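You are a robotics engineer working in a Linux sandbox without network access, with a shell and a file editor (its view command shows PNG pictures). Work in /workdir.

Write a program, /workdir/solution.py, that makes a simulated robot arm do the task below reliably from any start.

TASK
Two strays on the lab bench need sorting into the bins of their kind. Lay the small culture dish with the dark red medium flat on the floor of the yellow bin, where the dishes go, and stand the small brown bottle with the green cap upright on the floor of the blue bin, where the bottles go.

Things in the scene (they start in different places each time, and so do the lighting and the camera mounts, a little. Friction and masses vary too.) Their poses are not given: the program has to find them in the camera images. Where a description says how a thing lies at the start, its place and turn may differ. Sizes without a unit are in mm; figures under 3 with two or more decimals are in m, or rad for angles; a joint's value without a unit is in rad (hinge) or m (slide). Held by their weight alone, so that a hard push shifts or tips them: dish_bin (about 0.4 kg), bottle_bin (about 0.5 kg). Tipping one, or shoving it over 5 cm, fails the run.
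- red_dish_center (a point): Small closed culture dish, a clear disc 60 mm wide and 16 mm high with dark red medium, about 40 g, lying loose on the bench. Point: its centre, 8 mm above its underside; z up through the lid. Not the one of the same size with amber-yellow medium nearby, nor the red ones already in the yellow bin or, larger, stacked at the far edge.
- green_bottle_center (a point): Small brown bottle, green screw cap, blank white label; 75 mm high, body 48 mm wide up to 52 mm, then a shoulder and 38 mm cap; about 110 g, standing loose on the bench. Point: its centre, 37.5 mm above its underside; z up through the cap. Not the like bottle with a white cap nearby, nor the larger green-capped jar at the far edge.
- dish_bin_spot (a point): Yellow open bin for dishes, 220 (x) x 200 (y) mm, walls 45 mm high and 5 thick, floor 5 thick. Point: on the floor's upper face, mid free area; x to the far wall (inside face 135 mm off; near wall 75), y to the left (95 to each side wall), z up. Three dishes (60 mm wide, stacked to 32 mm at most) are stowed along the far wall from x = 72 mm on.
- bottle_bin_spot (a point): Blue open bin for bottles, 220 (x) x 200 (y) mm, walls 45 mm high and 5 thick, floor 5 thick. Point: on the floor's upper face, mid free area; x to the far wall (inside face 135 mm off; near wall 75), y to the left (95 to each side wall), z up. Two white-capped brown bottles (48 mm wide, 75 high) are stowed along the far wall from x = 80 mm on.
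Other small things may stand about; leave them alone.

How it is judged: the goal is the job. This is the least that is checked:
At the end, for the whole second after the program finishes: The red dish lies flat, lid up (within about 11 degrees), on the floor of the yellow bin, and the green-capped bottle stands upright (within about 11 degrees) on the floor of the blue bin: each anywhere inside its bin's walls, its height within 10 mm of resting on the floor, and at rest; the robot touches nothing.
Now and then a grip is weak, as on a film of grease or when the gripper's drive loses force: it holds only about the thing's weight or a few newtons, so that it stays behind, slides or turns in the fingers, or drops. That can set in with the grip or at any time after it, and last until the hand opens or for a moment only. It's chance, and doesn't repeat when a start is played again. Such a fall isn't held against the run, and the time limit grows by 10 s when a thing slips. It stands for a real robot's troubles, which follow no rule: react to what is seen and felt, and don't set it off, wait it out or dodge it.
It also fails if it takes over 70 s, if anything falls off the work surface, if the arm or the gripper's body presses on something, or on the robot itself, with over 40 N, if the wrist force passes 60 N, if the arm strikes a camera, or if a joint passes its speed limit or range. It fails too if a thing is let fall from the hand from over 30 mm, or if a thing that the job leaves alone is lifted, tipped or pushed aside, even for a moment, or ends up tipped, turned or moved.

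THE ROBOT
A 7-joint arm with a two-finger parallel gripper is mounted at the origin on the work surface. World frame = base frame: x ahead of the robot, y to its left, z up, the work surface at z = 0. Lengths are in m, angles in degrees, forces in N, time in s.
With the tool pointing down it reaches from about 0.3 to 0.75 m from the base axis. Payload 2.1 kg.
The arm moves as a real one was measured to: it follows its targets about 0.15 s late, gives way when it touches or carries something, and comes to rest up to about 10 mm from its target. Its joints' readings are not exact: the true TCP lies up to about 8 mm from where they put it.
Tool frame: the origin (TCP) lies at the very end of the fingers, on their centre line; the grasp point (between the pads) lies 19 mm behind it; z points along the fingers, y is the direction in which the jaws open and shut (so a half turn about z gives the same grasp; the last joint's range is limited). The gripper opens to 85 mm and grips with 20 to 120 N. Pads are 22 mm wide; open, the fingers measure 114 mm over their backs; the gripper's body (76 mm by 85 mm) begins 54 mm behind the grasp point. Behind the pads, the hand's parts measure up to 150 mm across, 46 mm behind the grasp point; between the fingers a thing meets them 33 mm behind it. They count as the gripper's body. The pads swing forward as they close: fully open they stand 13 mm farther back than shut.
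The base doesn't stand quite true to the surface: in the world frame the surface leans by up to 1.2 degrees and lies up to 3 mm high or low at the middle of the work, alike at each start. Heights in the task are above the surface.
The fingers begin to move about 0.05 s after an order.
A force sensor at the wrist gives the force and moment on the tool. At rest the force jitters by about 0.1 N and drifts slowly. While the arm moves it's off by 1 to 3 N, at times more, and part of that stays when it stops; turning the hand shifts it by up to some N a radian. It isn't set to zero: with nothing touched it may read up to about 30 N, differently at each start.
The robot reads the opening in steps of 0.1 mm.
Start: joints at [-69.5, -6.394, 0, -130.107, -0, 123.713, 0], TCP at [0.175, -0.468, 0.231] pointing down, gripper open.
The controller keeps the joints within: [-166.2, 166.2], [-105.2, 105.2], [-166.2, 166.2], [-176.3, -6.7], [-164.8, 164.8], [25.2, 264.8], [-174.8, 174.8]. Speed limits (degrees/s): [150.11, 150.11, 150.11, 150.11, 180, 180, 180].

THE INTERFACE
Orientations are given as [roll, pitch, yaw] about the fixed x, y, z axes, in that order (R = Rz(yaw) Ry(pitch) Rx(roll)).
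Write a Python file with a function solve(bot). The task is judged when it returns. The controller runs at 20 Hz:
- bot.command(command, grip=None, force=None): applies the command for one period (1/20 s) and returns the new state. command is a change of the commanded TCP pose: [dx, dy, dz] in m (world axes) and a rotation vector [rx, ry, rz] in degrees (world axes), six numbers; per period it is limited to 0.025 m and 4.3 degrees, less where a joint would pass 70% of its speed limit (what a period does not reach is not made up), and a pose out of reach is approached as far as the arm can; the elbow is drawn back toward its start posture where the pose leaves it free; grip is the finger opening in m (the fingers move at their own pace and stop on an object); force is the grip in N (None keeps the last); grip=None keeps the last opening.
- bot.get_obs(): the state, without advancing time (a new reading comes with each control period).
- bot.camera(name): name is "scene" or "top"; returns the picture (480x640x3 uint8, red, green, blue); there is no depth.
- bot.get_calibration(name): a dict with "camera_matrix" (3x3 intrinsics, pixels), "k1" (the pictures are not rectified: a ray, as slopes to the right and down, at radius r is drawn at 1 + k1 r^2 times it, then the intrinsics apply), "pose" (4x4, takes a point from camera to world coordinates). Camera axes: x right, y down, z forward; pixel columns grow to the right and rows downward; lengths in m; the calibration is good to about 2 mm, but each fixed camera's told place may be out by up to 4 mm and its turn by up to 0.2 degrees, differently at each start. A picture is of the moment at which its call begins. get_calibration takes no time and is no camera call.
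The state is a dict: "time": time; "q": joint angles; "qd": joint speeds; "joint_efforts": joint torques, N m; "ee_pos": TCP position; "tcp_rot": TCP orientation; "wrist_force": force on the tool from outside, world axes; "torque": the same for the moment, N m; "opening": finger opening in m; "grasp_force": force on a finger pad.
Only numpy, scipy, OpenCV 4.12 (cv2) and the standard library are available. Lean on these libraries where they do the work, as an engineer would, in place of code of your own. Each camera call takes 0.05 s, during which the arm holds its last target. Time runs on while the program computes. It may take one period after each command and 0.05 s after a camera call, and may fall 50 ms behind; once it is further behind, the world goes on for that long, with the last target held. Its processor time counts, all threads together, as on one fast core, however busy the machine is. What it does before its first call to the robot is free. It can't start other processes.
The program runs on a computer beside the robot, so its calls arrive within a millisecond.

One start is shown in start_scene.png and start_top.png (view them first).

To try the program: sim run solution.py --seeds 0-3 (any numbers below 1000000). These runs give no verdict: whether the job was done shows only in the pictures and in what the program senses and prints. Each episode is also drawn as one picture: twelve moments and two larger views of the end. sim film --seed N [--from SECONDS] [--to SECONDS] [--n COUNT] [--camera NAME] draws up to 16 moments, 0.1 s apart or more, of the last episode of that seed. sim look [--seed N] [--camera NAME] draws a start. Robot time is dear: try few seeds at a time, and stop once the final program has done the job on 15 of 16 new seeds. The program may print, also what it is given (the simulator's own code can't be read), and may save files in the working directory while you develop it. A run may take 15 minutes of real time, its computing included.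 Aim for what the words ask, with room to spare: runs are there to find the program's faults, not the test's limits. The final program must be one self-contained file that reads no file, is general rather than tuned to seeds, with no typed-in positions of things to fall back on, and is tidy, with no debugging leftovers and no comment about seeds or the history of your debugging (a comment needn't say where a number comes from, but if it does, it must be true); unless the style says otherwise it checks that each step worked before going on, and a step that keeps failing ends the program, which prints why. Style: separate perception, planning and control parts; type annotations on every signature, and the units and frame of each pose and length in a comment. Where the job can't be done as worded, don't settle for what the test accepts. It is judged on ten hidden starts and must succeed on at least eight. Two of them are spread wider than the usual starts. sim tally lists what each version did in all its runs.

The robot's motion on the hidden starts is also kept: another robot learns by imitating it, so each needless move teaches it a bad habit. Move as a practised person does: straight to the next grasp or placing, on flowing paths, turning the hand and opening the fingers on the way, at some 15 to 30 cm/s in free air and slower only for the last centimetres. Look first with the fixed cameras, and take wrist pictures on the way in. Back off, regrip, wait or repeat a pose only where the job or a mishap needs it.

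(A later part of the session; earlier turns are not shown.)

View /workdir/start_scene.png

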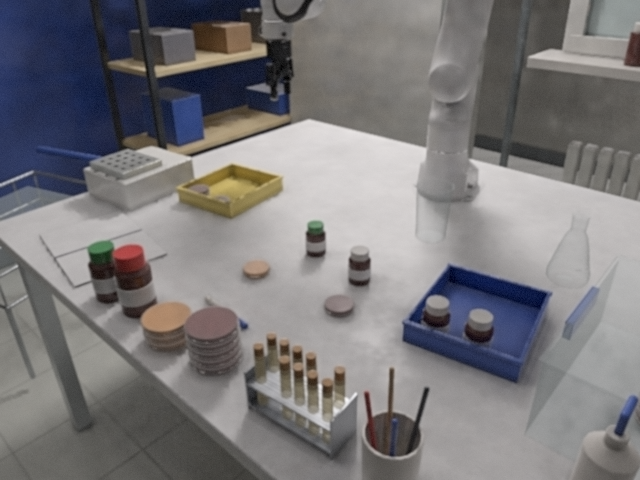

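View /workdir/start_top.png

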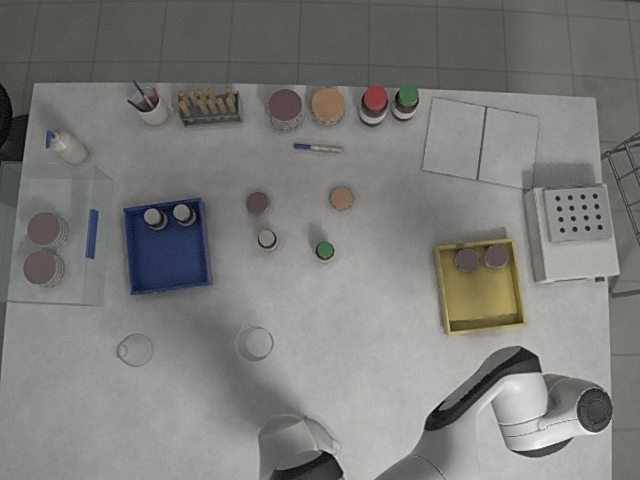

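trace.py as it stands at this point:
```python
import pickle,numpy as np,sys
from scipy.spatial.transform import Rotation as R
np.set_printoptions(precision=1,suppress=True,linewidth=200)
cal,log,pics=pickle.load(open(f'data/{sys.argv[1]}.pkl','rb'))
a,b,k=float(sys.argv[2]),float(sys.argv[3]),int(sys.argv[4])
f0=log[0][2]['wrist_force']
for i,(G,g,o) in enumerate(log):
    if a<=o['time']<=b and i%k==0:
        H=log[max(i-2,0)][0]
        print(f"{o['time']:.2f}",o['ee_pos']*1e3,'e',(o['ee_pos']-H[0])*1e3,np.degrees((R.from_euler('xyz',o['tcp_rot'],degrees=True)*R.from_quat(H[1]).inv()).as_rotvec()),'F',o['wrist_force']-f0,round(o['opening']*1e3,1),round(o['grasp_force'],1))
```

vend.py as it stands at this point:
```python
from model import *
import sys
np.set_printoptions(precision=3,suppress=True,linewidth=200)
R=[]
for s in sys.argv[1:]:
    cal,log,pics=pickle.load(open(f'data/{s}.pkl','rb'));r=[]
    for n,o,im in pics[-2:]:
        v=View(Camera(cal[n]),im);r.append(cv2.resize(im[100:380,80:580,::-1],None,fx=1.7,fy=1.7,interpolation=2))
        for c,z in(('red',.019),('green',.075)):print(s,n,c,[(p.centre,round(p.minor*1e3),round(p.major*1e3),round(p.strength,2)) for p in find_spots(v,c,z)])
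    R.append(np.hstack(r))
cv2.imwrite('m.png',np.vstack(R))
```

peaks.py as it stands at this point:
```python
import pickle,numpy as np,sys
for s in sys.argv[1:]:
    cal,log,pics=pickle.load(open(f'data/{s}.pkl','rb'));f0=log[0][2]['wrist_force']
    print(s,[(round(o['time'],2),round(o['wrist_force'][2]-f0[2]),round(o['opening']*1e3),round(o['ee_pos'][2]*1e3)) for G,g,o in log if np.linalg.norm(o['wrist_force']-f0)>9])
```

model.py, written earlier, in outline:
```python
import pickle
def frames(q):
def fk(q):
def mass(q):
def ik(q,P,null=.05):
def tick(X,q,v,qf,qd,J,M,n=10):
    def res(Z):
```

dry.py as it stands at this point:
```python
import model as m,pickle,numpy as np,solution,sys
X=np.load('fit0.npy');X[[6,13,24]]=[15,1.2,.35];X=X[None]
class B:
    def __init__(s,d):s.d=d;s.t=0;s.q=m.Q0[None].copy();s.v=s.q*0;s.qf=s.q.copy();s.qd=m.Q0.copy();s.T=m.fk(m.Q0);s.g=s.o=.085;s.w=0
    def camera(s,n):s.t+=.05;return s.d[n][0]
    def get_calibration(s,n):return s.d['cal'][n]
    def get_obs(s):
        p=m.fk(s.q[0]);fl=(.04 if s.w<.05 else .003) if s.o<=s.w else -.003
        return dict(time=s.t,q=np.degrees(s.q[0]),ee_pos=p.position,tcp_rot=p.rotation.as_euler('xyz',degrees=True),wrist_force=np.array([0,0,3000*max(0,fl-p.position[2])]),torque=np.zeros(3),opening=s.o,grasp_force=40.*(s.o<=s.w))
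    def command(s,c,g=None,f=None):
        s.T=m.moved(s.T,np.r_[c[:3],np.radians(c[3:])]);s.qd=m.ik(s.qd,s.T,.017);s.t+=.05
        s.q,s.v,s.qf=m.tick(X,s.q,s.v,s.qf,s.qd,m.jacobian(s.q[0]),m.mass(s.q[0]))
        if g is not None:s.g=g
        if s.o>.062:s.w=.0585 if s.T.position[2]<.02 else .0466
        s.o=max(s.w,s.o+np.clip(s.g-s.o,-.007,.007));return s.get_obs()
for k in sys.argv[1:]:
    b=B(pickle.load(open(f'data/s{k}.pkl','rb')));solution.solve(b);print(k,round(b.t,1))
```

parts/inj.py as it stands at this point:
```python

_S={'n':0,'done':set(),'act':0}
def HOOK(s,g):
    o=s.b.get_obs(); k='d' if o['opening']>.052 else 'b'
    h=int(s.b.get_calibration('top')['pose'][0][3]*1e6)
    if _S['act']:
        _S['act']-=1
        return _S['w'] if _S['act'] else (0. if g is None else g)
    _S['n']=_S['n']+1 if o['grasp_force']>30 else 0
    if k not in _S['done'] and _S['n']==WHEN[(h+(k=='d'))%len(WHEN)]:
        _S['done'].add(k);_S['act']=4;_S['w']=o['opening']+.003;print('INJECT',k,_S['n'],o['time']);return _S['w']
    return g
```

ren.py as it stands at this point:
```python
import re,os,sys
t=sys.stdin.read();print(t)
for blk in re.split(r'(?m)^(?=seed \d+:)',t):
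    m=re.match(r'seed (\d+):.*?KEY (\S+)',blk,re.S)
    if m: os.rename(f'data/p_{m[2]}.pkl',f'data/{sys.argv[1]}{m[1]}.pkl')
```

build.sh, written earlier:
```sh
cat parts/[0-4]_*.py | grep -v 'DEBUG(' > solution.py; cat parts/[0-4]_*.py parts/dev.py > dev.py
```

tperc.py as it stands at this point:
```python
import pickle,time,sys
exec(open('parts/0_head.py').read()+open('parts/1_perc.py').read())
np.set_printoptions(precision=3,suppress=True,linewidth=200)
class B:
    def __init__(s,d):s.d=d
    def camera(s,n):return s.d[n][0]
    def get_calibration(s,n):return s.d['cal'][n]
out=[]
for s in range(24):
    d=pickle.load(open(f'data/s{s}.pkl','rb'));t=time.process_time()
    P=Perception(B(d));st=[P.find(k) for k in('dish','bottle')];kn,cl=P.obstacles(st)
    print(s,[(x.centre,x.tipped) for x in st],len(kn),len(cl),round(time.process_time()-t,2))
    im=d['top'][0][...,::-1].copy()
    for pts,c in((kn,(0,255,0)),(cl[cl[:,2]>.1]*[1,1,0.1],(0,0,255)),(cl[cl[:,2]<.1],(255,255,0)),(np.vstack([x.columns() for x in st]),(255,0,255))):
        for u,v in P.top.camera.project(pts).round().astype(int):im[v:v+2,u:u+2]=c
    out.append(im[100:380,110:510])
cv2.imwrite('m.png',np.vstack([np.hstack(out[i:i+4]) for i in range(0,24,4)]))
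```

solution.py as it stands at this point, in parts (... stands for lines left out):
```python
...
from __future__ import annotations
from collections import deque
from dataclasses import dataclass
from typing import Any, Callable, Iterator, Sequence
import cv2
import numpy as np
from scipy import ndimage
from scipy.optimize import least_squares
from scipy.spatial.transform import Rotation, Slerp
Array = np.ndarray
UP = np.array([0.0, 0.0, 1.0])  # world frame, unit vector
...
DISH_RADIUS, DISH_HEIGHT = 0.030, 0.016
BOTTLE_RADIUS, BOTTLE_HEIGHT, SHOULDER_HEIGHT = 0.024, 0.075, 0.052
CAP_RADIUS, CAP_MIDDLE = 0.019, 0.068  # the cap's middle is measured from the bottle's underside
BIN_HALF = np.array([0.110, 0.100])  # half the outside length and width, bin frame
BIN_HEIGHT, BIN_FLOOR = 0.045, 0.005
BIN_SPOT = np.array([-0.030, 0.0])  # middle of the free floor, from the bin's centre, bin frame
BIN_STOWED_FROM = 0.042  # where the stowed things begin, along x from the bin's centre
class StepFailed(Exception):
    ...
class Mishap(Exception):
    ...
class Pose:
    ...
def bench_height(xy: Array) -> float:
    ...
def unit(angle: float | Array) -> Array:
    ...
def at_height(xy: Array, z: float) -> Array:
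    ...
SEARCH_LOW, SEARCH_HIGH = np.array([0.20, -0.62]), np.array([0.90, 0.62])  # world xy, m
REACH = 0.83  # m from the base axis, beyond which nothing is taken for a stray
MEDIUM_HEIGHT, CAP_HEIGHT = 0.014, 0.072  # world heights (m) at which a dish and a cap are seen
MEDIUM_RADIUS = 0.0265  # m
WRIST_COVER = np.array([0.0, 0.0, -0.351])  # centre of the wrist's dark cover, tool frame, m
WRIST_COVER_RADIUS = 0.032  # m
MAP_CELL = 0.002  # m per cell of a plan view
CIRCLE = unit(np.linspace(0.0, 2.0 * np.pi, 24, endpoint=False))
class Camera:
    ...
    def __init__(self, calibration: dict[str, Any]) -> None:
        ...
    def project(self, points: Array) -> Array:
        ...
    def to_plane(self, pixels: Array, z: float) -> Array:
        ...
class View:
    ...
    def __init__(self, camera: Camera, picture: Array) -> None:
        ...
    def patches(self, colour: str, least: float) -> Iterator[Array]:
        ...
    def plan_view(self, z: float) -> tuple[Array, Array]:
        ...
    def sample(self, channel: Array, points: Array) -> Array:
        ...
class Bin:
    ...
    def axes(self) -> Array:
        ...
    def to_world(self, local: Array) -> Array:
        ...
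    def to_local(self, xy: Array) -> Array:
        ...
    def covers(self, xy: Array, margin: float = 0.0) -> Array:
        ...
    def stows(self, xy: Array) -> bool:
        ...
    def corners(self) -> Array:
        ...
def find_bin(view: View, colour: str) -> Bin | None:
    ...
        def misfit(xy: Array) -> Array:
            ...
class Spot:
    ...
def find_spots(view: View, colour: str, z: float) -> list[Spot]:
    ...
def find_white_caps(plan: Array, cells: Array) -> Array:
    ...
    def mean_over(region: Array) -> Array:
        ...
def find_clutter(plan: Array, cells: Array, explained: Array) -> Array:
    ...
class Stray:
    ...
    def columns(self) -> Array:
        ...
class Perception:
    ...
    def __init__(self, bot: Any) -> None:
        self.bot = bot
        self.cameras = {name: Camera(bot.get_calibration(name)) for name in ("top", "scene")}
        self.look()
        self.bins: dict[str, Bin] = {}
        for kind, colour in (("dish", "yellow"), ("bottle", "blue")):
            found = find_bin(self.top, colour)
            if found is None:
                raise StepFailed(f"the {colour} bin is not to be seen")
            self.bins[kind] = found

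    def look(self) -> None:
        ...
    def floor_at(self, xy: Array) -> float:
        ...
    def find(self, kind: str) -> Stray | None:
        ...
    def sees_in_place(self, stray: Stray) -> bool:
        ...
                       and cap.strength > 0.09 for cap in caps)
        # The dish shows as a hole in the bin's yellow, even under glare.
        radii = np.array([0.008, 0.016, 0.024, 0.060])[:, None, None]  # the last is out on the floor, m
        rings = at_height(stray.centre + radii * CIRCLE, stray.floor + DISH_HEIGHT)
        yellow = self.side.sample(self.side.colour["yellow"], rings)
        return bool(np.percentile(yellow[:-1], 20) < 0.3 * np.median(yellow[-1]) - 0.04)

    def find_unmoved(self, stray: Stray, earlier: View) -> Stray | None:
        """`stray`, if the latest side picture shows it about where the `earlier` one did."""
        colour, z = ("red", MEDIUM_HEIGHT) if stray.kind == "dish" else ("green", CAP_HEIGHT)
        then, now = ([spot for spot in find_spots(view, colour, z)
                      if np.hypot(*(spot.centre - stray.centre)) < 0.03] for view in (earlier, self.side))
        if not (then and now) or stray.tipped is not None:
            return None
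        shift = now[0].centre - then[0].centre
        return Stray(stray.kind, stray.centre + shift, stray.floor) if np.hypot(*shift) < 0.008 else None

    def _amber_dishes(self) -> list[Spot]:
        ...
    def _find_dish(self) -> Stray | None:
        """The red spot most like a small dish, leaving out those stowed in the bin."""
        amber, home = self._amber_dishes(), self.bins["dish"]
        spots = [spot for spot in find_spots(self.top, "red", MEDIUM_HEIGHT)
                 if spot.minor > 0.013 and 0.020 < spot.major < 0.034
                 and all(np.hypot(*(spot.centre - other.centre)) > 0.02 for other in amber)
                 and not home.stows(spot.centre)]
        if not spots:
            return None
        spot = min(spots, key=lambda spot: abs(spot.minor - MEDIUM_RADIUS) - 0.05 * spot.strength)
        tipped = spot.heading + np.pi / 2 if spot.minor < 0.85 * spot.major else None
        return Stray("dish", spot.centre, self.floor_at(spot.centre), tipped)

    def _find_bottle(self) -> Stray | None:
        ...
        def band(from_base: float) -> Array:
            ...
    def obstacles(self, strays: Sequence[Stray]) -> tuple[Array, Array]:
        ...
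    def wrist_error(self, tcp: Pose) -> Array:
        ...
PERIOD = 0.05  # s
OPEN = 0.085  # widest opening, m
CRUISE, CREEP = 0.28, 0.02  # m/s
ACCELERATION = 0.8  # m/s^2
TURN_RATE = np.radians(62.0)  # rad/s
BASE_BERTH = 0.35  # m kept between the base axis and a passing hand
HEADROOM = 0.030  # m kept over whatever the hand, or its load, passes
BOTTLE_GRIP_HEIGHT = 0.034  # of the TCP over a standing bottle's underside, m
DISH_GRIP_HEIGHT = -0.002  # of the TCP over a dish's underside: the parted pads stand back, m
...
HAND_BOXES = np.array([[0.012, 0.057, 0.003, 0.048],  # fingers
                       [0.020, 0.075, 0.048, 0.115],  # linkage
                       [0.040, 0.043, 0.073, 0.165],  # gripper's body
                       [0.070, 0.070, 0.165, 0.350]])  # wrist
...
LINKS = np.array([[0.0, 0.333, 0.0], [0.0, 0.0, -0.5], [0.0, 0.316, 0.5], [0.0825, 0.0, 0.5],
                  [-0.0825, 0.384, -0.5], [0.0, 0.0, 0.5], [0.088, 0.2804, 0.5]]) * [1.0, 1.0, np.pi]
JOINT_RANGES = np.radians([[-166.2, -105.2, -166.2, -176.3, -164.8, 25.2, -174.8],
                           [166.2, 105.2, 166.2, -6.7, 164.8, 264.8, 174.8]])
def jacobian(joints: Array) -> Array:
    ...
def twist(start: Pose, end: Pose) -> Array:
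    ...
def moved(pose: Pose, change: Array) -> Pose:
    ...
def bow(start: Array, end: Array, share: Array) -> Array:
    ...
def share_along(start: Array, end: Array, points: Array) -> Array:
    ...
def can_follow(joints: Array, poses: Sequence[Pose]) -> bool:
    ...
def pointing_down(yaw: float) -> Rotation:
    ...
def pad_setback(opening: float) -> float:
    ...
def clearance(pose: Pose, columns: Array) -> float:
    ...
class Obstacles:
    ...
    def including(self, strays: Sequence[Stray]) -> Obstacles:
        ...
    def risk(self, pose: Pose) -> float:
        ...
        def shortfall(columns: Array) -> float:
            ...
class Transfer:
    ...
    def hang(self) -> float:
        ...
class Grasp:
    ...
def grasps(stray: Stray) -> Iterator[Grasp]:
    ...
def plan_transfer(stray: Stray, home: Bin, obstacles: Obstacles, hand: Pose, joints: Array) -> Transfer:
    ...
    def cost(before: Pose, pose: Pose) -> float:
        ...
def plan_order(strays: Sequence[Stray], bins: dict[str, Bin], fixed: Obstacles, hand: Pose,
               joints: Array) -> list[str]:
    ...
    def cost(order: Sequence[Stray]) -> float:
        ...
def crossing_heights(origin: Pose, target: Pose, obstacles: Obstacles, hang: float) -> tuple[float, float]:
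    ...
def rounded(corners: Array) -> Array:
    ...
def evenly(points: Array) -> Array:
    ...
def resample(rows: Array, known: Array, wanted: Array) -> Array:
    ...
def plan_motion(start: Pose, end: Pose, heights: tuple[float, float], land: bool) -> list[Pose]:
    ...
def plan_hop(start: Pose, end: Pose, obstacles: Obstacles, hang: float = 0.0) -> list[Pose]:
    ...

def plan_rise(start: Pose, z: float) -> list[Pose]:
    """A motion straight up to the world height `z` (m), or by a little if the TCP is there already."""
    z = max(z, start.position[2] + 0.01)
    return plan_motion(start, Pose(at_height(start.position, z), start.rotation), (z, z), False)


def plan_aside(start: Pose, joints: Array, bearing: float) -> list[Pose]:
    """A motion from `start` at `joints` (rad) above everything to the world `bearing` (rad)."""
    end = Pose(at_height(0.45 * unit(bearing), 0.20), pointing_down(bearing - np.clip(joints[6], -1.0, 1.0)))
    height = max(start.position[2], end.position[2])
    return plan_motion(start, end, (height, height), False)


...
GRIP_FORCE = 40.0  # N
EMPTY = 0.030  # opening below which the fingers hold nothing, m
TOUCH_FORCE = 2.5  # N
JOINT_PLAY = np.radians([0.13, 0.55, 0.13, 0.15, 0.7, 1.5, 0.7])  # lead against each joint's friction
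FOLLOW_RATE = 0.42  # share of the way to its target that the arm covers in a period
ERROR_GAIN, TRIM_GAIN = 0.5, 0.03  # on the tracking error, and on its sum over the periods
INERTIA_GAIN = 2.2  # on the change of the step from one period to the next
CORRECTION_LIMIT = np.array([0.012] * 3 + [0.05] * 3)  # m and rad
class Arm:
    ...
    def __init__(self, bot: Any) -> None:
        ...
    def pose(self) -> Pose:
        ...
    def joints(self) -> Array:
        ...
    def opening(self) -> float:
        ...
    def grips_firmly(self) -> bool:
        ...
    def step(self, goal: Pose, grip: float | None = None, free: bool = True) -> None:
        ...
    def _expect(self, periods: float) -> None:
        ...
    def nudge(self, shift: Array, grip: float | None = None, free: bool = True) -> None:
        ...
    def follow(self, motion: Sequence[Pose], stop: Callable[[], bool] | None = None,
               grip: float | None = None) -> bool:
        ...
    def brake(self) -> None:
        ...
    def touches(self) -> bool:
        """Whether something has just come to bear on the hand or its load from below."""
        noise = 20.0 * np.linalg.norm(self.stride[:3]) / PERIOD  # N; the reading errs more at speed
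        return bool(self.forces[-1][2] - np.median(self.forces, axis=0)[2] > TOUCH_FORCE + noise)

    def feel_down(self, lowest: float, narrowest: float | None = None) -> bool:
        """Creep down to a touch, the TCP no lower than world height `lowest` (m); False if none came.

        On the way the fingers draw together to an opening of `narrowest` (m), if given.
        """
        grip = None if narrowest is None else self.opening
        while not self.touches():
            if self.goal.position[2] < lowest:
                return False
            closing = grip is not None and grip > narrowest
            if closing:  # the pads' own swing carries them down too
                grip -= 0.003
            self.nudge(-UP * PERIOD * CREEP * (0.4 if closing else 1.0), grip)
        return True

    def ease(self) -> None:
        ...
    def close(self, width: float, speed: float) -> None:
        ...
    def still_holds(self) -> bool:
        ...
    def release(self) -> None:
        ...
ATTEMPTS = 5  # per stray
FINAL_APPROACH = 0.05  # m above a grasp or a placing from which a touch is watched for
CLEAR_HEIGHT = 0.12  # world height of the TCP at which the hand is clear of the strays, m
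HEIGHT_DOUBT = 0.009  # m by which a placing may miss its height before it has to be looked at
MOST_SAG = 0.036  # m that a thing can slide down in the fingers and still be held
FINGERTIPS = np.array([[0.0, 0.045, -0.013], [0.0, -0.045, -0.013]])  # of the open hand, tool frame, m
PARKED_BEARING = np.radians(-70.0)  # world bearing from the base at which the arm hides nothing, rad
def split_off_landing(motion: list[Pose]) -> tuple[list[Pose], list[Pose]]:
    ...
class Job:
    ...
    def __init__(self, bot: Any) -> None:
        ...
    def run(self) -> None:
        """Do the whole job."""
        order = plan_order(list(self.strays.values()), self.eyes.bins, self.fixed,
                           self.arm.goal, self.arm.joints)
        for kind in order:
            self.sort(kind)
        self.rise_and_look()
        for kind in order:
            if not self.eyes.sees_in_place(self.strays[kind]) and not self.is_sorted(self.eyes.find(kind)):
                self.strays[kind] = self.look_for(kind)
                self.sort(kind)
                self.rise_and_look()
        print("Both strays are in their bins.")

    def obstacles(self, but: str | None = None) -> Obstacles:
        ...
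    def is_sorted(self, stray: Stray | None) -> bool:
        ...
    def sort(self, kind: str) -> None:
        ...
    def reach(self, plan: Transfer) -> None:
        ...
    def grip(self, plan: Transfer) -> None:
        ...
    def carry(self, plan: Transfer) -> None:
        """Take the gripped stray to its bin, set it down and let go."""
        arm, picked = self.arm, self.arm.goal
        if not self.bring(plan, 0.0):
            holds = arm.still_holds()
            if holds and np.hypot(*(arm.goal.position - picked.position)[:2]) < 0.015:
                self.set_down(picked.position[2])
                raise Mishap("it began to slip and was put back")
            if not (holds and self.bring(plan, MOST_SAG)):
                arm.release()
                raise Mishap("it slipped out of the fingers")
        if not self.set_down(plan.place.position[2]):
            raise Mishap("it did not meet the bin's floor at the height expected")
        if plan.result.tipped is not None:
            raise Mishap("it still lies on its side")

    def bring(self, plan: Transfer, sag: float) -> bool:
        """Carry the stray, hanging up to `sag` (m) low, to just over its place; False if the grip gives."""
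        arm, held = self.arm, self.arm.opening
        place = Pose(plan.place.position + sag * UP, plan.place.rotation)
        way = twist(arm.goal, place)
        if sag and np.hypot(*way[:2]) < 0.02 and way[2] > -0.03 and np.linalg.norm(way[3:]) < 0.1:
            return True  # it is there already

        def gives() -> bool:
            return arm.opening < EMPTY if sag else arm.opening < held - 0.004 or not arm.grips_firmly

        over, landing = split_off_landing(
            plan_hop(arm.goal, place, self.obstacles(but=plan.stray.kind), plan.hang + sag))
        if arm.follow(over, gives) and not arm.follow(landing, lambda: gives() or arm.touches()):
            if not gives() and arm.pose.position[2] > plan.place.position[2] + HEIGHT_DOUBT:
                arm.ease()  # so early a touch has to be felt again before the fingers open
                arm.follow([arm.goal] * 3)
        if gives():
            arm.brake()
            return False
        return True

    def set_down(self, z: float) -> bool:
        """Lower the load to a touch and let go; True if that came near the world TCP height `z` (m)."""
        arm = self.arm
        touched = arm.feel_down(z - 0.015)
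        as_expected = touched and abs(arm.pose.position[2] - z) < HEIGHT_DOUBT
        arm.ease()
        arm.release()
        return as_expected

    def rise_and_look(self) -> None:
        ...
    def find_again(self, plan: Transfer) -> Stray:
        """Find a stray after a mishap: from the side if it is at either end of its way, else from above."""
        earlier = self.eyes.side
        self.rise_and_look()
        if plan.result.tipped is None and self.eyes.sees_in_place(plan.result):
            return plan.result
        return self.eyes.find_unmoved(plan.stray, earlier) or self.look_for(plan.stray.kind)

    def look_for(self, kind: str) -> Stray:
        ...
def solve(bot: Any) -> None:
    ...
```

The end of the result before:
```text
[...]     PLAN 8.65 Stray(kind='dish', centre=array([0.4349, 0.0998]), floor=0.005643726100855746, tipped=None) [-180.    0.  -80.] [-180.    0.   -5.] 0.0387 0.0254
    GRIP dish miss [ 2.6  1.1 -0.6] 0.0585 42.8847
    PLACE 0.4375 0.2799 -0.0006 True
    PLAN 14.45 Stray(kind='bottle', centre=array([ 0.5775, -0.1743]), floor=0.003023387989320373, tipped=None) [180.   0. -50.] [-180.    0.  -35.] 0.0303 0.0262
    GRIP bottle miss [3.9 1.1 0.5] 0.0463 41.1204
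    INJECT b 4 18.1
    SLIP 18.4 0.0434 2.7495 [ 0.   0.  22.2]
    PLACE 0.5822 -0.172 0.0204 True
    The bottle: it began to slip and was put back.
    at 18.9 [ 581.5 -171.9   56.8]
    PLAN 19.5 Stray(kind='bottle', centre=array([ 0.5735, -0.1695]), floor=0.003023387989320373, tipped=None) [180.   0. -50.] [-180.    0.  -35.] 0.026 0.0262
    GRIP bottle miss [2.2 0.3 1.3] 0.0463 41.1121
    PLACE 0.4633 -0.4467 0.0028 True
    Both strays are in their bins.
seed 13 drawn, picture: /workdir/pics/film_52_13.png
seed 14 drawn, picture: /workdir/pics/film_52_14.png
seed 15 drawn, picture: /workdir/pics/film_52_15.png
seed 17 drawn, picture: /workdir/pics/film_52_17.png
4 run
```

```bash
cd /workdir; python3 trace.py i13 11.7 13.8 2; echo; python3 trace.py i13 25.9 27 1; python3 vend.py i13 i14 i15 i17 >/dev/null; python3 peaks.py i13 i14 i17
```

View /workdir/m.png

```text
11.75 [ 417.9 -132.4    0.8] e [ 2.7 -1.5  0. ] [-0.3 -0.5 -0.3] F [ 0.2 -0.5 -0.4] 58.5 42.8
11.85 [ 418.6 -130.7    0.9] e [ 3.4  0.2 -0.9] [-0.3 -0.5 -0.1] F [ 0.2  0.2 -0.8] 58.5 42.8
11.95 [ 419.3 -131.2    3.1] e [ 4.1 -0.3 -6.5] [-0.3 -0.6 -0.5] F [ 1.  -0.8 -0.9] 59.5 11.4
12.05 [ 416.2 -131.8    8.3] e [  1.   -0.9 -12.4] [-0.1  0.2 -0.7] F [ 0.1 -1.  -0.8] 59.6 10.5
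12.15 [ 415.6 -132.9   14.5] e [ 0.4 -2.  -8.9] [-0.1  0.4 -0.6] F [-0.  -0.4 -0.6] 59.6 10.5
12.25 [ 416.5 -133.7   20.7] e [ 1.3 -2.8 -2.7] [-0.2  0.3 -0.6] F [ 0.4 -0.8  0.4] 59.6 10.5
12.35 [ 415.3 -132.2   21.7] e [ 0.1 -1.3  0.2] [-0.2  0.3 -0.5] F [ 0.8 -0.4 -0.2] 59.6 10.5
12.45 [ 410.5 -129.4   18.6] e [-4.7  1.5 -0.8] [ 0.   0.8 -0.3] F [-0.2 -0.1 -0.2] 59.6 10.5
12.55 [ 408.2 -128.5   16. ] e [-7.   2.4 -1.4] [ 0.1  1.1 -0.3] F [ 0.1 -0.3 -0.5] 59.6 10.5
12.65 [ 410.4 -129.6   15.4] e [-4.8  1.3 -0.1] [-0.   0.7 -0.3] F [ 0.3 -0.5 -0.3] 59.6 10.5
12.75 [ 414.3 -130.7   15.4] e [-0.9  0.2  2. ] [-0.2  0.1 -0.3] F [ 0.1 -0.1 -0.2] 59.6 10.5
12.85 [ 416.5 -130.8   14.3] e [1.3 0.1 2.9] [-0.3 -0.3 -0.3] F [ 0.4 -0.3  0. ] 59.6 10.5
12.95 [ 416.5 -130.5   11.8] e [1.3 0.4 2.4] [-0.3 -0.3 -0.2] F [ 0.2 -0.   0.2] 59.6 10.5
13.05 [ 415.6 -130.4    8.8] e [0.4 0.5 1.4] [-0.2 -0.2 -0.3] F [ 0.1 -0.7 -0. ] 59.6 10.5
13.15 [ 415.2 -130.8    6.5] e [0.1 0.1 1. ] [-0.2 -0.2 -0.3] F [ 0.1 -0.7 -0.3] 59.6 10.5
13.25 [ 415.6 -131.     4.9] e [ 0.5 -0.1  1.4] [-0.2 -0.2 -0.4] F [ 0.1 -0.6  0.1] 59.6 10.5
13.35 [ 416.  -130.8    3.3] e [0.8 0.1 1.9] [-0.2 -0.2 -0.3] F [ 0.2 -0.5  0.1] 59.6 10.5
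13.45 [ 415.8 -130.5    1.4] e [0.6 0.4 2. ] [-0.2 -0.2 -0.3] F [ 0.2 -0.6 -0.3] 59.6 10.5
13.55 [ 415.9 -130.6   -0.5] e [0.7 0.3 2. ] [-0.2 -0.2 -0.3] F [-0.2 -0.6  6.9] 59.9 6.3
13.65 [ 416.7 -131.2   -0.9] e [ 1.6 -0.3  3.7] [-0.3 -0.3 -0.3] F [ 0.2 -0.6 -0.3] 65.7 0.0
13.75 [ 417.2 -131.4   -0.8] e [ 2.  -0.5 -1.8] [-0.3 -0.4 -0.3] F [ 0.3 -0.3  0.3] 79.3 0.0

25.90 [519.1  -0.1  39.3] e [-0.   0.6  0.7] [ 0.1 -0.2 -0.2] F [ 0.1 -0.5 -0.8] 46.3 41.8
25.95 [519.   -0.2  39. ] e [-0.1  0.4  0.4] [ 0.1 -0.1 -0.2] F [ 0.1 -0.2  1.8] 46.3 42.2
26.00 [519.   -0.2  39. ] e [-0.1  0.5  0.5] [ 0.1 -0.2 -0.2] F [-0.3 -0.5  2.2] 46.3 42.2
26.05 [519.3  -0.2  39.2] e [ 0.2  0.4 -0.4] [ 0.1 -0.2 -0.2] F [-0.2 -0.6 -1.7] 46.3 41.9
26.10 [520.5  -0.2  40.1] e [ 1.3  0.5 -2.3] [ 0.1 -0.3 -0.2] F [-0.7 -0.5 -2.4] 47.1 14.3
26.15 [522.4  -0.2  42.5] e [ 3.2  0.5 -4.7] [ 0.1 -0.6 -0.2] F [ 0.5 -0.3 -1.5] 47.3 5.2
26.20 [522.5  -0.2  46.1] e [ 3.3  0.5 -7.9] [ 0.1 -0.4 -0.1] F [ 0.5 -0.7 -0.5] 47.3 4.1
26.25 [521.7  -0.2  49.8] e [ 2.5  0.4 -8.2] [ 0.  -0.2 -0.1] F [ 0.6 -0.5 -0.6] 47.3 2.7
26.30 [520.7  -0.2  53.3] e [ 1.6  0.5 -6.8] [-0.  -0.1 -0.1] F [ 0.1 -0.5  1.5] 46.3 2.2
26.35 [520.6  -0.2  57.1] e [ 1.5  0.5 -3.7] [-0.  -0.  -0.1] F [-0.2 -0.9  4.5] 42.3 3.3
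26.40 [520.9  -0.4  61.2] e [1.7 0.3 0.5] [-0.1 -0.1 -0.1] F [-0.  -0.1  0.3] 37.9 9.3
26.45 [520.4  -0.6  63.8] e [1.2 0.1 3.1] [-0.1 -0.  -0.1] F [ 0.3 -0.5  0.3] 37.9 8.4
26.50 [519.8  -0.6  64.8] e [0.6 0.1 4. ] [-0.1  0.  -0.1] F [ 0.7 -0.4  0.6] 38.0 5.3
26.55 [518.9  -0.6  64.2] e [-0.2  0.1  3.5] [-0.1  0.1 -0.1] F [ 1.5 -0.3  0.7] 38.0 5.1
26.60 [517.   -0.6  62.9] e [-2.1  0.1  3.2] [-0.1  0.3 -0.1] F [0.9 0.2 0.6] 38.2 5.0
26.65 [514.9  -0.5  61.3] e [-4.3  0.2  2.5] [-0.1  0.6 -0.1] F [ 0.5 -0.4  0.3] 38.2 5.0
26.70 [513.1  -0.4  59.5] e [-6.   0.3  1.8] [-0.1  0.8 -0.1] F [ 0.4 -0.4  3. ] 38.2 5.5
26.75 [512.8  -0.2  58.8] e [-6.3  0.5  2.1] [-0.1  0.9 -0. ] F [ 0.5 -0.5  6.6] 38.6 4.9
26.80 [512.8  -0.2  58.8] e [-6.3  0.5  3.1] [-0.1  0.9 -0. ] F [ 0.3 -0.   6.5] 38.6 4.5
26.85 [512.6  -0.3  58.3] e [-6.5  0.4  3.5] [-0.1  0.9 -0.1] F [ 0.1 -0.1  0.3] 44.6 0.0
26.90 [512.1  -0.6  57.4] e [-7.   0.1 -2.9] [-0.1  1.  -0.1] F [ 0.7 -0.4  0.2] 51.9 0.0
26.95 [512.   -0.9  57.1] e [-7.2 -0.2 -3.2] [-0.1  1.  -0.1] F [ 0.4 -0.4 -0.1] 59.2 0.0
27.00 [512.1  -1.2  57.2] e [-7.  -0.5 -3.1] [-0.1  1.  -0.1] F [ 0.3 -0.5  0. ] 66.4 0.0
i13 [(3.9, 10, 64, -1), (3.95, 15, 64, -1), (11.5, 10, 64, -2), (11.55, 10, 64, -2), (16.5, 19, 64, -1), (16.55, 10, 64, -1), (19.05, 16, 59, 4), (23.4, 12, 45, 51), (31.8, 19, 46, 48)]
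i14 [(29.45, 9, 64, 1), (29.5, 14, 64, 1), (30.95, 18, 58, 14), (33.85, 22, 64, 1), (33.9, 14, 64, 1), (37.5, 11, 59, 4)]
i17 [(4.15, 13, 64, -1), (11.4, 8, 64, 0)]
```

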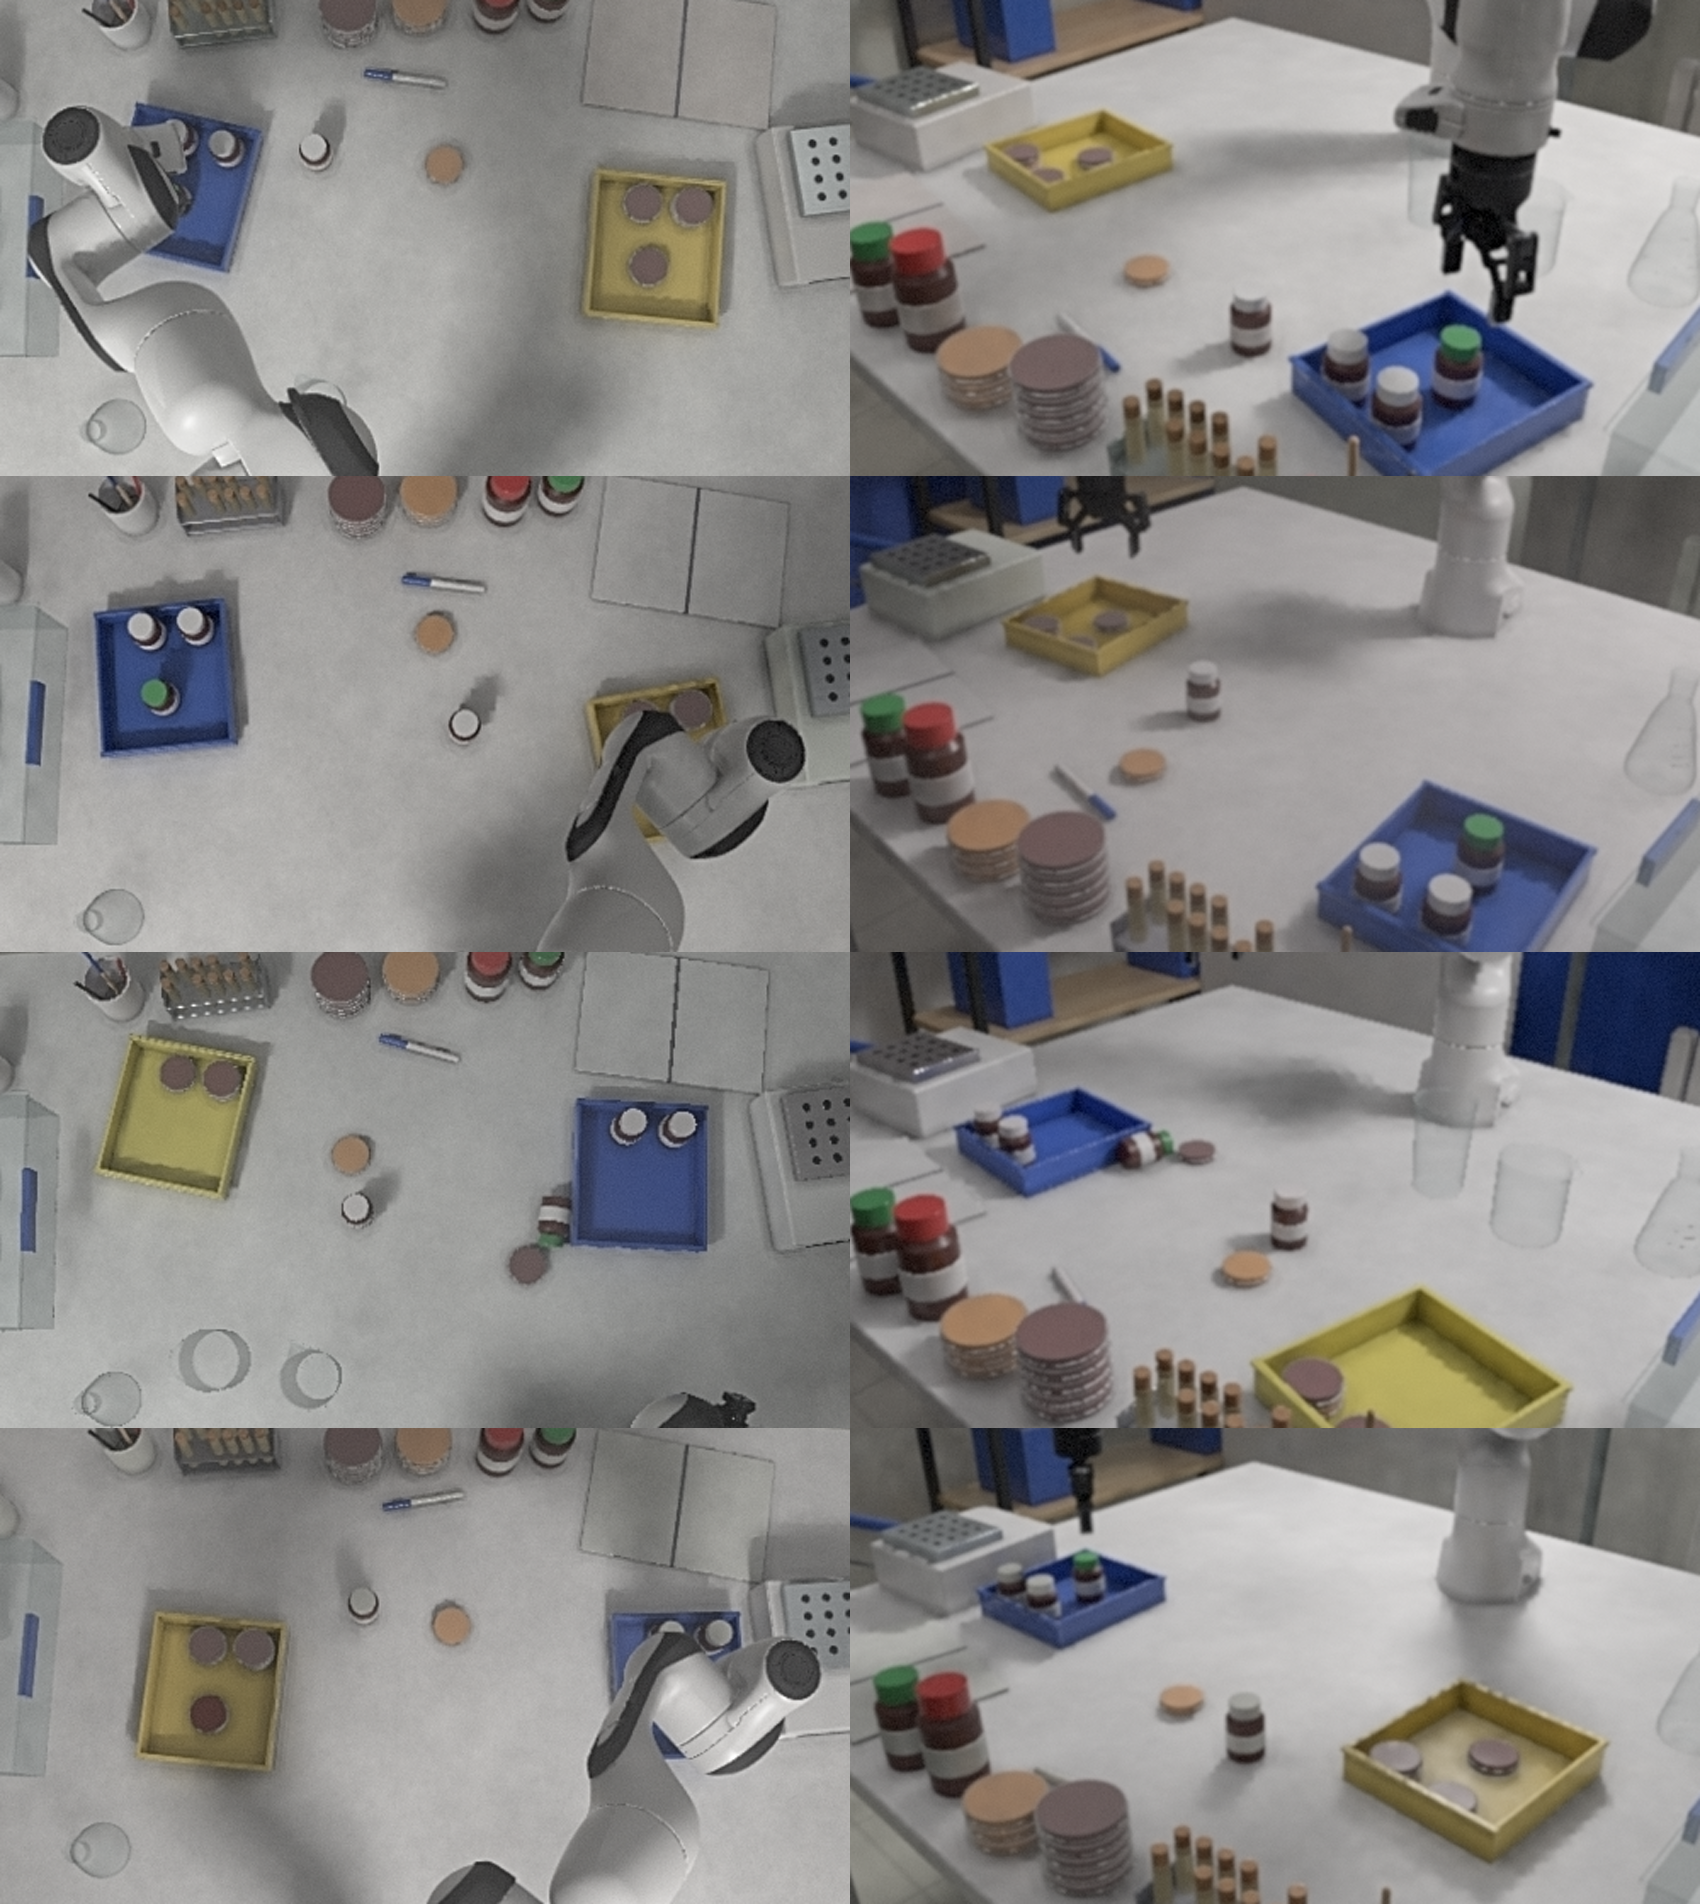

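```bash
cd /workdir; cat > tflip.py <<'E'
from model import *
class B:
    def __init__(s,cal,p):s.cal=cal;s.p=list(p)
    def camera(s,n):return s.p.pop(0)
    def get_calibration(s,n):return s.cal[n]
for s in 'r1 r2 r4 r5 r8 r9 i11 i12 i13 i14 i15 i17'.split():
    cal,log,p=pickle.load(open(f'data/{s}.pkl','rb'));P=Perception(B(cal,[x[2] for x in p[:2]]));o=[]
    for i in range(len(p)-1):
        if p[i][0]=='top' and p[i+1][0]=='scene':
            P.top=v=View(P.cameras['top'],p[i][2]);d=P.find('dish')
            if d is not None:
                pts=at_height(d.centre+np.array([.004,.008,.012])[:,None,None]*CIRCLE,.014)
                o.append((round(float(np.median(v.sample(v.colour['red'],pts))),2),round(float(np.median(v.sample(v.brightness,pts))),2),*(['T'] if d.tipped else [])))
    print(s,o)
E
python3 tflip.py
```

```text
r1 [(0.19, -0.59), (0.16, -0.54)]
r2 [(0.12, -0.53), (0.18, -0.39)]
r4 [(0.13, -0.4), (0.15, -0.3)]
r5 [(0.21, -0.58), (0.15, -0.62)]
r8 [(0.12, -0.54), (0.17, -0.4)]
r9 [(0.2, -0.39), (0.1, -0.37)]
i11 [(0.17, -0.41), (0.15, -0.35), (0.17, -0.35), (0.17, -0.35)]
i12 [(0.21, -0.46), (0.21, -0.46), (0.22, -0.46), (0.19, -0.45), (0.17, -0.47, 'T'), (0.18, -0.47, 'T'), (0.19, -0.44)]
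i13 [(0.16, -0.45), (0.16, -0.47), (0.16, -0.47), (0.11, -0.43), (0.11, -0.43), (0.14, -0.4)]
i14 [(0.19, -0.5), (0.19, -0.51), (0.19, -0.51), (0.19, -0.42), (0.19, -0.46), (0.19, -0.46)]
i15 [(0.13, -0.48), (0.13, -0.49), (0.13, -0.49)]
i17 [(0.17, -0.44), (0.31, -0.71), (0.3, -0.6), (0.31, -0.61), (0.24, -0.82), (0.25, -0.88)]
```

```bash
cd /workdir; python3 - <<'E'
def sub(s,a,b):
    assert a in s,a
    return s.replace(a,b)
s=open('parts/1_perc.py').read()
s=sub(s,'''        self.bins: dict[str, Bin] = {}
''','''        self.dish_tones: list[float] = []  # how deep the dish's red was at each sighting from above
        self.bins: dict[str, Bin] = {}  # by the kind of thing that goes into each
''')
s=sub(s,'''        tipped = spot.heading + np.pi / 2''','''        middle = at_height(spot.centre + 0.01 * CIRCLE[None], MEDIUM_HEIGHT)
        tone = self.top.sample(self.top.colour["red"] - 0.4 * self.top.brightness, middle)
        self.dish_tones.append(float(np.median(tone)))
        tipped = spot.heading + np.pi / 2''')
s=sub(s,'''    def find_unmoved(''','''    def dish_has_turned_over(self) -> bool:
        """Whether the dish last looked much deeper red than it did at first through its lid."""
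        return self.dish_tones[-1] > 1.35 * self.dish_tones[0]

    def find_unmoved(''')
open('parts/1_perc.py','w').write(s)

s=open('parts/2_plan.py').read()
s=sub(s,'''    def risk(''','''    def leave_room(self, pose: Pose) -> bool:
        """Whether a stray can be set down, and the fingers opened, with the tool at `pose`."""
        columns = np.vstack([self.known, self.clutter])
        nearest = np.hypot(*(columns - pose.position).T[:2]).min()
        return bool(nearest > DISH_RADIUS + 0.015 and clearance(pose, columns) > 0.012)

    def risk(''')
s=sub(s,'''def plan_aside(''','''def plan_descent(start: Pose, z: float) -> list[Pose]:
    """A motion straight down that lands at the world height `z` (m); none if the TCP is as low."""
    if start.position[2] < z + 0.003:
        return []
    end = Pose(at_height(start.position, z), start.rotation)
    return plan_motion(start, end, (start.position[2], start.position[2]), True)


def plan_aside(''')
s=sub(s,''', or by a little if the TCP is there already."""
    z = max(z, start.position[2] + 0.01)
''','''."""
''')
open('parts/2_plan.py','w').write(s)

s=open('parts/4_job.py').read()
s=sub(s,'''            if holds and np.hypot(*(arm.goal.position - picked.position)[:2]) < 0.015:
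                self.set_down(picked.position[2])
                raise Mishap("it began to slip and was put back")
''','''            rest = self.rest_below(plan, picked) if holds else None
            if rest is not None:
                arm.follow(plan_descent(arm.goal, rest + 0.01), lambda: arm.touches() or arm.opening < EMPTY)
                self.set_down(rest)
                raise Mishap("it began to slip and was set down")
''')
s=sub(s,'''    def bring(''','''    def rest_below(self, plan: Transfer, picked: Pose) -> float | None:
        """The world TCP height (m) at which the load would rest right below the hand, if there is room."""
        hand = self.arm.goal
        if plan.stray.tipped is not None:
            return None
        if np.hypot(*(hand.position - picked.position)[:2]) < 0.01:
            return float(picked.position[2])
        z = self.eyes.floor_at(hand.position) + plan.hang
        rest = Pose(at_height(hand.position, z), hand.rotation)
        return z if self.obstacles(but=plan.stray.kind).leave_room(rest) else None

    def bring(''')
s=sub(s,"touched = arm.feel_down(z - 0.015)","touched = arm.feel_down(z - 0.015)")
s=sub(s,'''        if plan.result.tipped is None and self.eyes.sees_in_place(plan.result):
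            return plan.result
''','''        if plan.stray.kind == "bottle" and plan.result.tipped is None and self.eyes.sees_in_place(plan.result):
            return plan.result
''')
s=sub(s,"from the side if it is at either end of its way, else from above.","from the side where that leaves no doubt, else from above.")
s=sub(s,'''        print("Both''','''        if self.eyes.dish_has_turned_over():
            raise StepFailed("the dish is in its bin but seems to lie lid down, and it can't be turned over")
        print("Both''')
s=sub(s,'''        return self.eyes.find_unmoved(plan.stray, earlier) or self.look_for(plan.stray.kind)''','''        return self.eyes.find_unmoved(plan.stray, earlier) or self.look_for(plan.stray.kind)''')
open('parts/4_job.py','w').write(s)
s=open('parts/3_ctl.py').read()
s=sub(s,"if self.goal.position[2] < lowest:","if self.goal.position[2] < lowest or self.opening < EMPTY:")
s=sub(s,"        On the way the fingers draw","        It gives up if the load is lost. On the way the fingers draw").replace("draw together to an opening of `narrowest` (m), if given.","draw together to `narrowest` (m), if given.")
open('parts/3_ctl.py','w').write(s)
E
sh build.sh; python3 dry.py 3
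cat > parts/inj2.py <<'E'

_S={'n':0,'done':set(),'weak':False}
_cmd=_Rec.command
def _c(s,c,g=None,f=None):
    o=_cmd(s,c,g,f);k='d' if o['opening']>.052 else 'b'
    _S['n']=_S['n']+1 if o['grasp_force']>30 else 0
    if _S['n']==0:_S['weak']=False
    if k not in _S['done'] and _S['n']==(17 if k=='d' else 22):_S['done'].add(k);_S['weak']=True;print('WEAK',k)
    return {**o,'grasp_force':5.} if _S['weak'] else o
_Rec.command=_c
E
cat dev.py parts/inj2.py > inj.py; sim run inj.py --seeds 18,19,22 | python3 ren.py i | cut -c1-200 | grep -v 'TOUCH\|err \|KEY'; awk 'length>110' solution.py; python3 -m pyflakes solution.py; wc -l solution.py
```

```text
Both strays are in their bins.
3 35.4
seed 18: ran (19.49 s, 0.19 s of it while the program computed)
  peaks (forces smoothed over 0.04 s; joint_speed as a share of its limit): {'wrist_N': 17.37, 'joint_speed': 0.5}
  printed:
    PLAN 0.2 Stray(kind='dish', centre=array([ 0.5299, -0.0081]), floor=0.004495267950123426, tipped=None) [-180.    0.  -70.] [-180.    0.  -10.] 0.0492 0.025
    GRIP dish miss [ 2.5 -0.2 -2. ] 0.0585 42.812
    WEAK d
    SLIP 5.0917 0.0585 5.0 [ -8.6 -91.9  76.8]
    PLACE 0.5073 -0.2688 -0.002 True
    PLAN 9.1417 Stray(kind='bottle', centre=array([0.5575, 0.1722]), floor=0.005855095811527037, tipped=None) [-180.    0.  -10.] [-180.    0.  -10.] 0.0445 0.0418
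    GRIP bottle miss [ 0.4 -0.8 -1. ] 0.0464 41.7798
    WEAK b
    SLIP 13.7917 0.0464 5.0 [ -9.1 167.   76.7]
    PLACE 0.5475 0.3908 -0.0006 True
    Both strays are in their bins.
seed 19: ran (20.25 s, 0.2 s of it while the program computed)
  peaks (forces smoothed over 0.04 s; joint_speed as a share of its limit): {'wrist_N': 16.15, 'joint_speed': 0.29}
  printed:
    PLAN 0.2083 Stray(kind='bottle', centre=array([ 0.4569, -0.151 ]), floor=0.0035707817877620343, tipped=None) [-180.    0.  -80.] [-180.    0.  -35.] 0.0325 0.0294
    GRIP bottle miss [ 0.2  0.7 -1.2] 0.0463 41.0335
    WEAK b
    SLIP 4.6 0.0463 5.0 [ 28.2 165.7  78.6]
    PLACE 0.5423 0.3381 -0.001 True
    PLAN 9.1 Stray(kind='dish', centre=array([0.6085, 0.1688]), floor=0.00567517357548214, tipped=None) [-180.    0.  -70.] [-180.    0.  -40.] 0.0279 0.0243
    GRIP dish miss [ 1.9  1.5 -1.1] 0.0585 43.5686
    WEAK d
    SLIP 13.0 0.0585 5.0 [-35.4 -69.6 108.4]
    PLACE 0.3693 -0.3009 -0.0007 True
    Both strays are in their bins.
seed 22: ran (26.31 s, 0.21 s of it while the program computed)
  peaks (forces smoothed over 0.04 s; joint_speed as a share of its limit): {'wrist_N': 18.98, 'joint_speed': 0.4}
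  printed:
    PLAN 0.225 Stray(kind='dish', centre=array([ 0.5025, -0.0056]), floor=0.004597953363149691, tipped=None) [-180.    0.  -70.] [-180.    0.  -25.] 0.0342 0.0229
    GRIP dish miss [ 2.7  0.1 -2. ] 0.0585 42.8232
    WEAK d
    SLIP 5.1583 0.0585 5.0 [  2.2 -78.4 108.4]
    PLACE 0.516 -0.3055 -0.0016 True
    PLAN 9.5583 Stray(kind='bottle', centre=array([ 0.5588, -0.0895]), floor=0.003757440476216081, tipped=None) [-180.    0.  -10.] [-180.    0.  -10.] 0.0282 0.042
    GRIP bottle miss [ 0.7 -0.6  0.7] 0.0464 41.07
    WEAK b
    SLIP 13.4083 0.0464 5.0 [-13.  147.7 105. ]
    PLACE 0.5504 0.0602 0.0003 True
    The bottle: it began to slip and was set down.
    at 15.4583 [550.6  60.   38.8]
    LOOK 18.2583 Stray(kind='bottle', centre=array([0.5476, 0.0587]), floor=0.004976825826366968, tipped=None)
    LOOK 18.5583 Stray(kind='bottle', centre=array([0.5476, 0.0587]), floor=0.004976825826366968, tipped=None)
    PLAN 18.5583 Stray(kind='bottle', centre=array([0.5476, 0.0587]), floor=0.004976825826366968, tipped=None) [180.   0. -50.] [-180.    0.  -20.] 0.0296 0.0339
    GRIP bottle miss [ 0.8  0.4 -0.7] 0.0463 41.4725
    PLACE 0.5266 0.3548 -0.0002 True
    Both strays are in their bins.
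seed 18 drawn, picture: /workdir/pics/film_55_18.png
seed 19 drawn, picture: /workdir/pics/film_55_19.png
seed 22 drawn, picture: /workdir/pics/film_55_22.png
3 run

        if plan.stray.kind == "bottle" and plan.result.tipped is None and self.eyes.sees_in_place(plan.result):
solution.py:16:1: 'scipy.spatial.transform.Slerp' imported but unused
1102 solution.py
```

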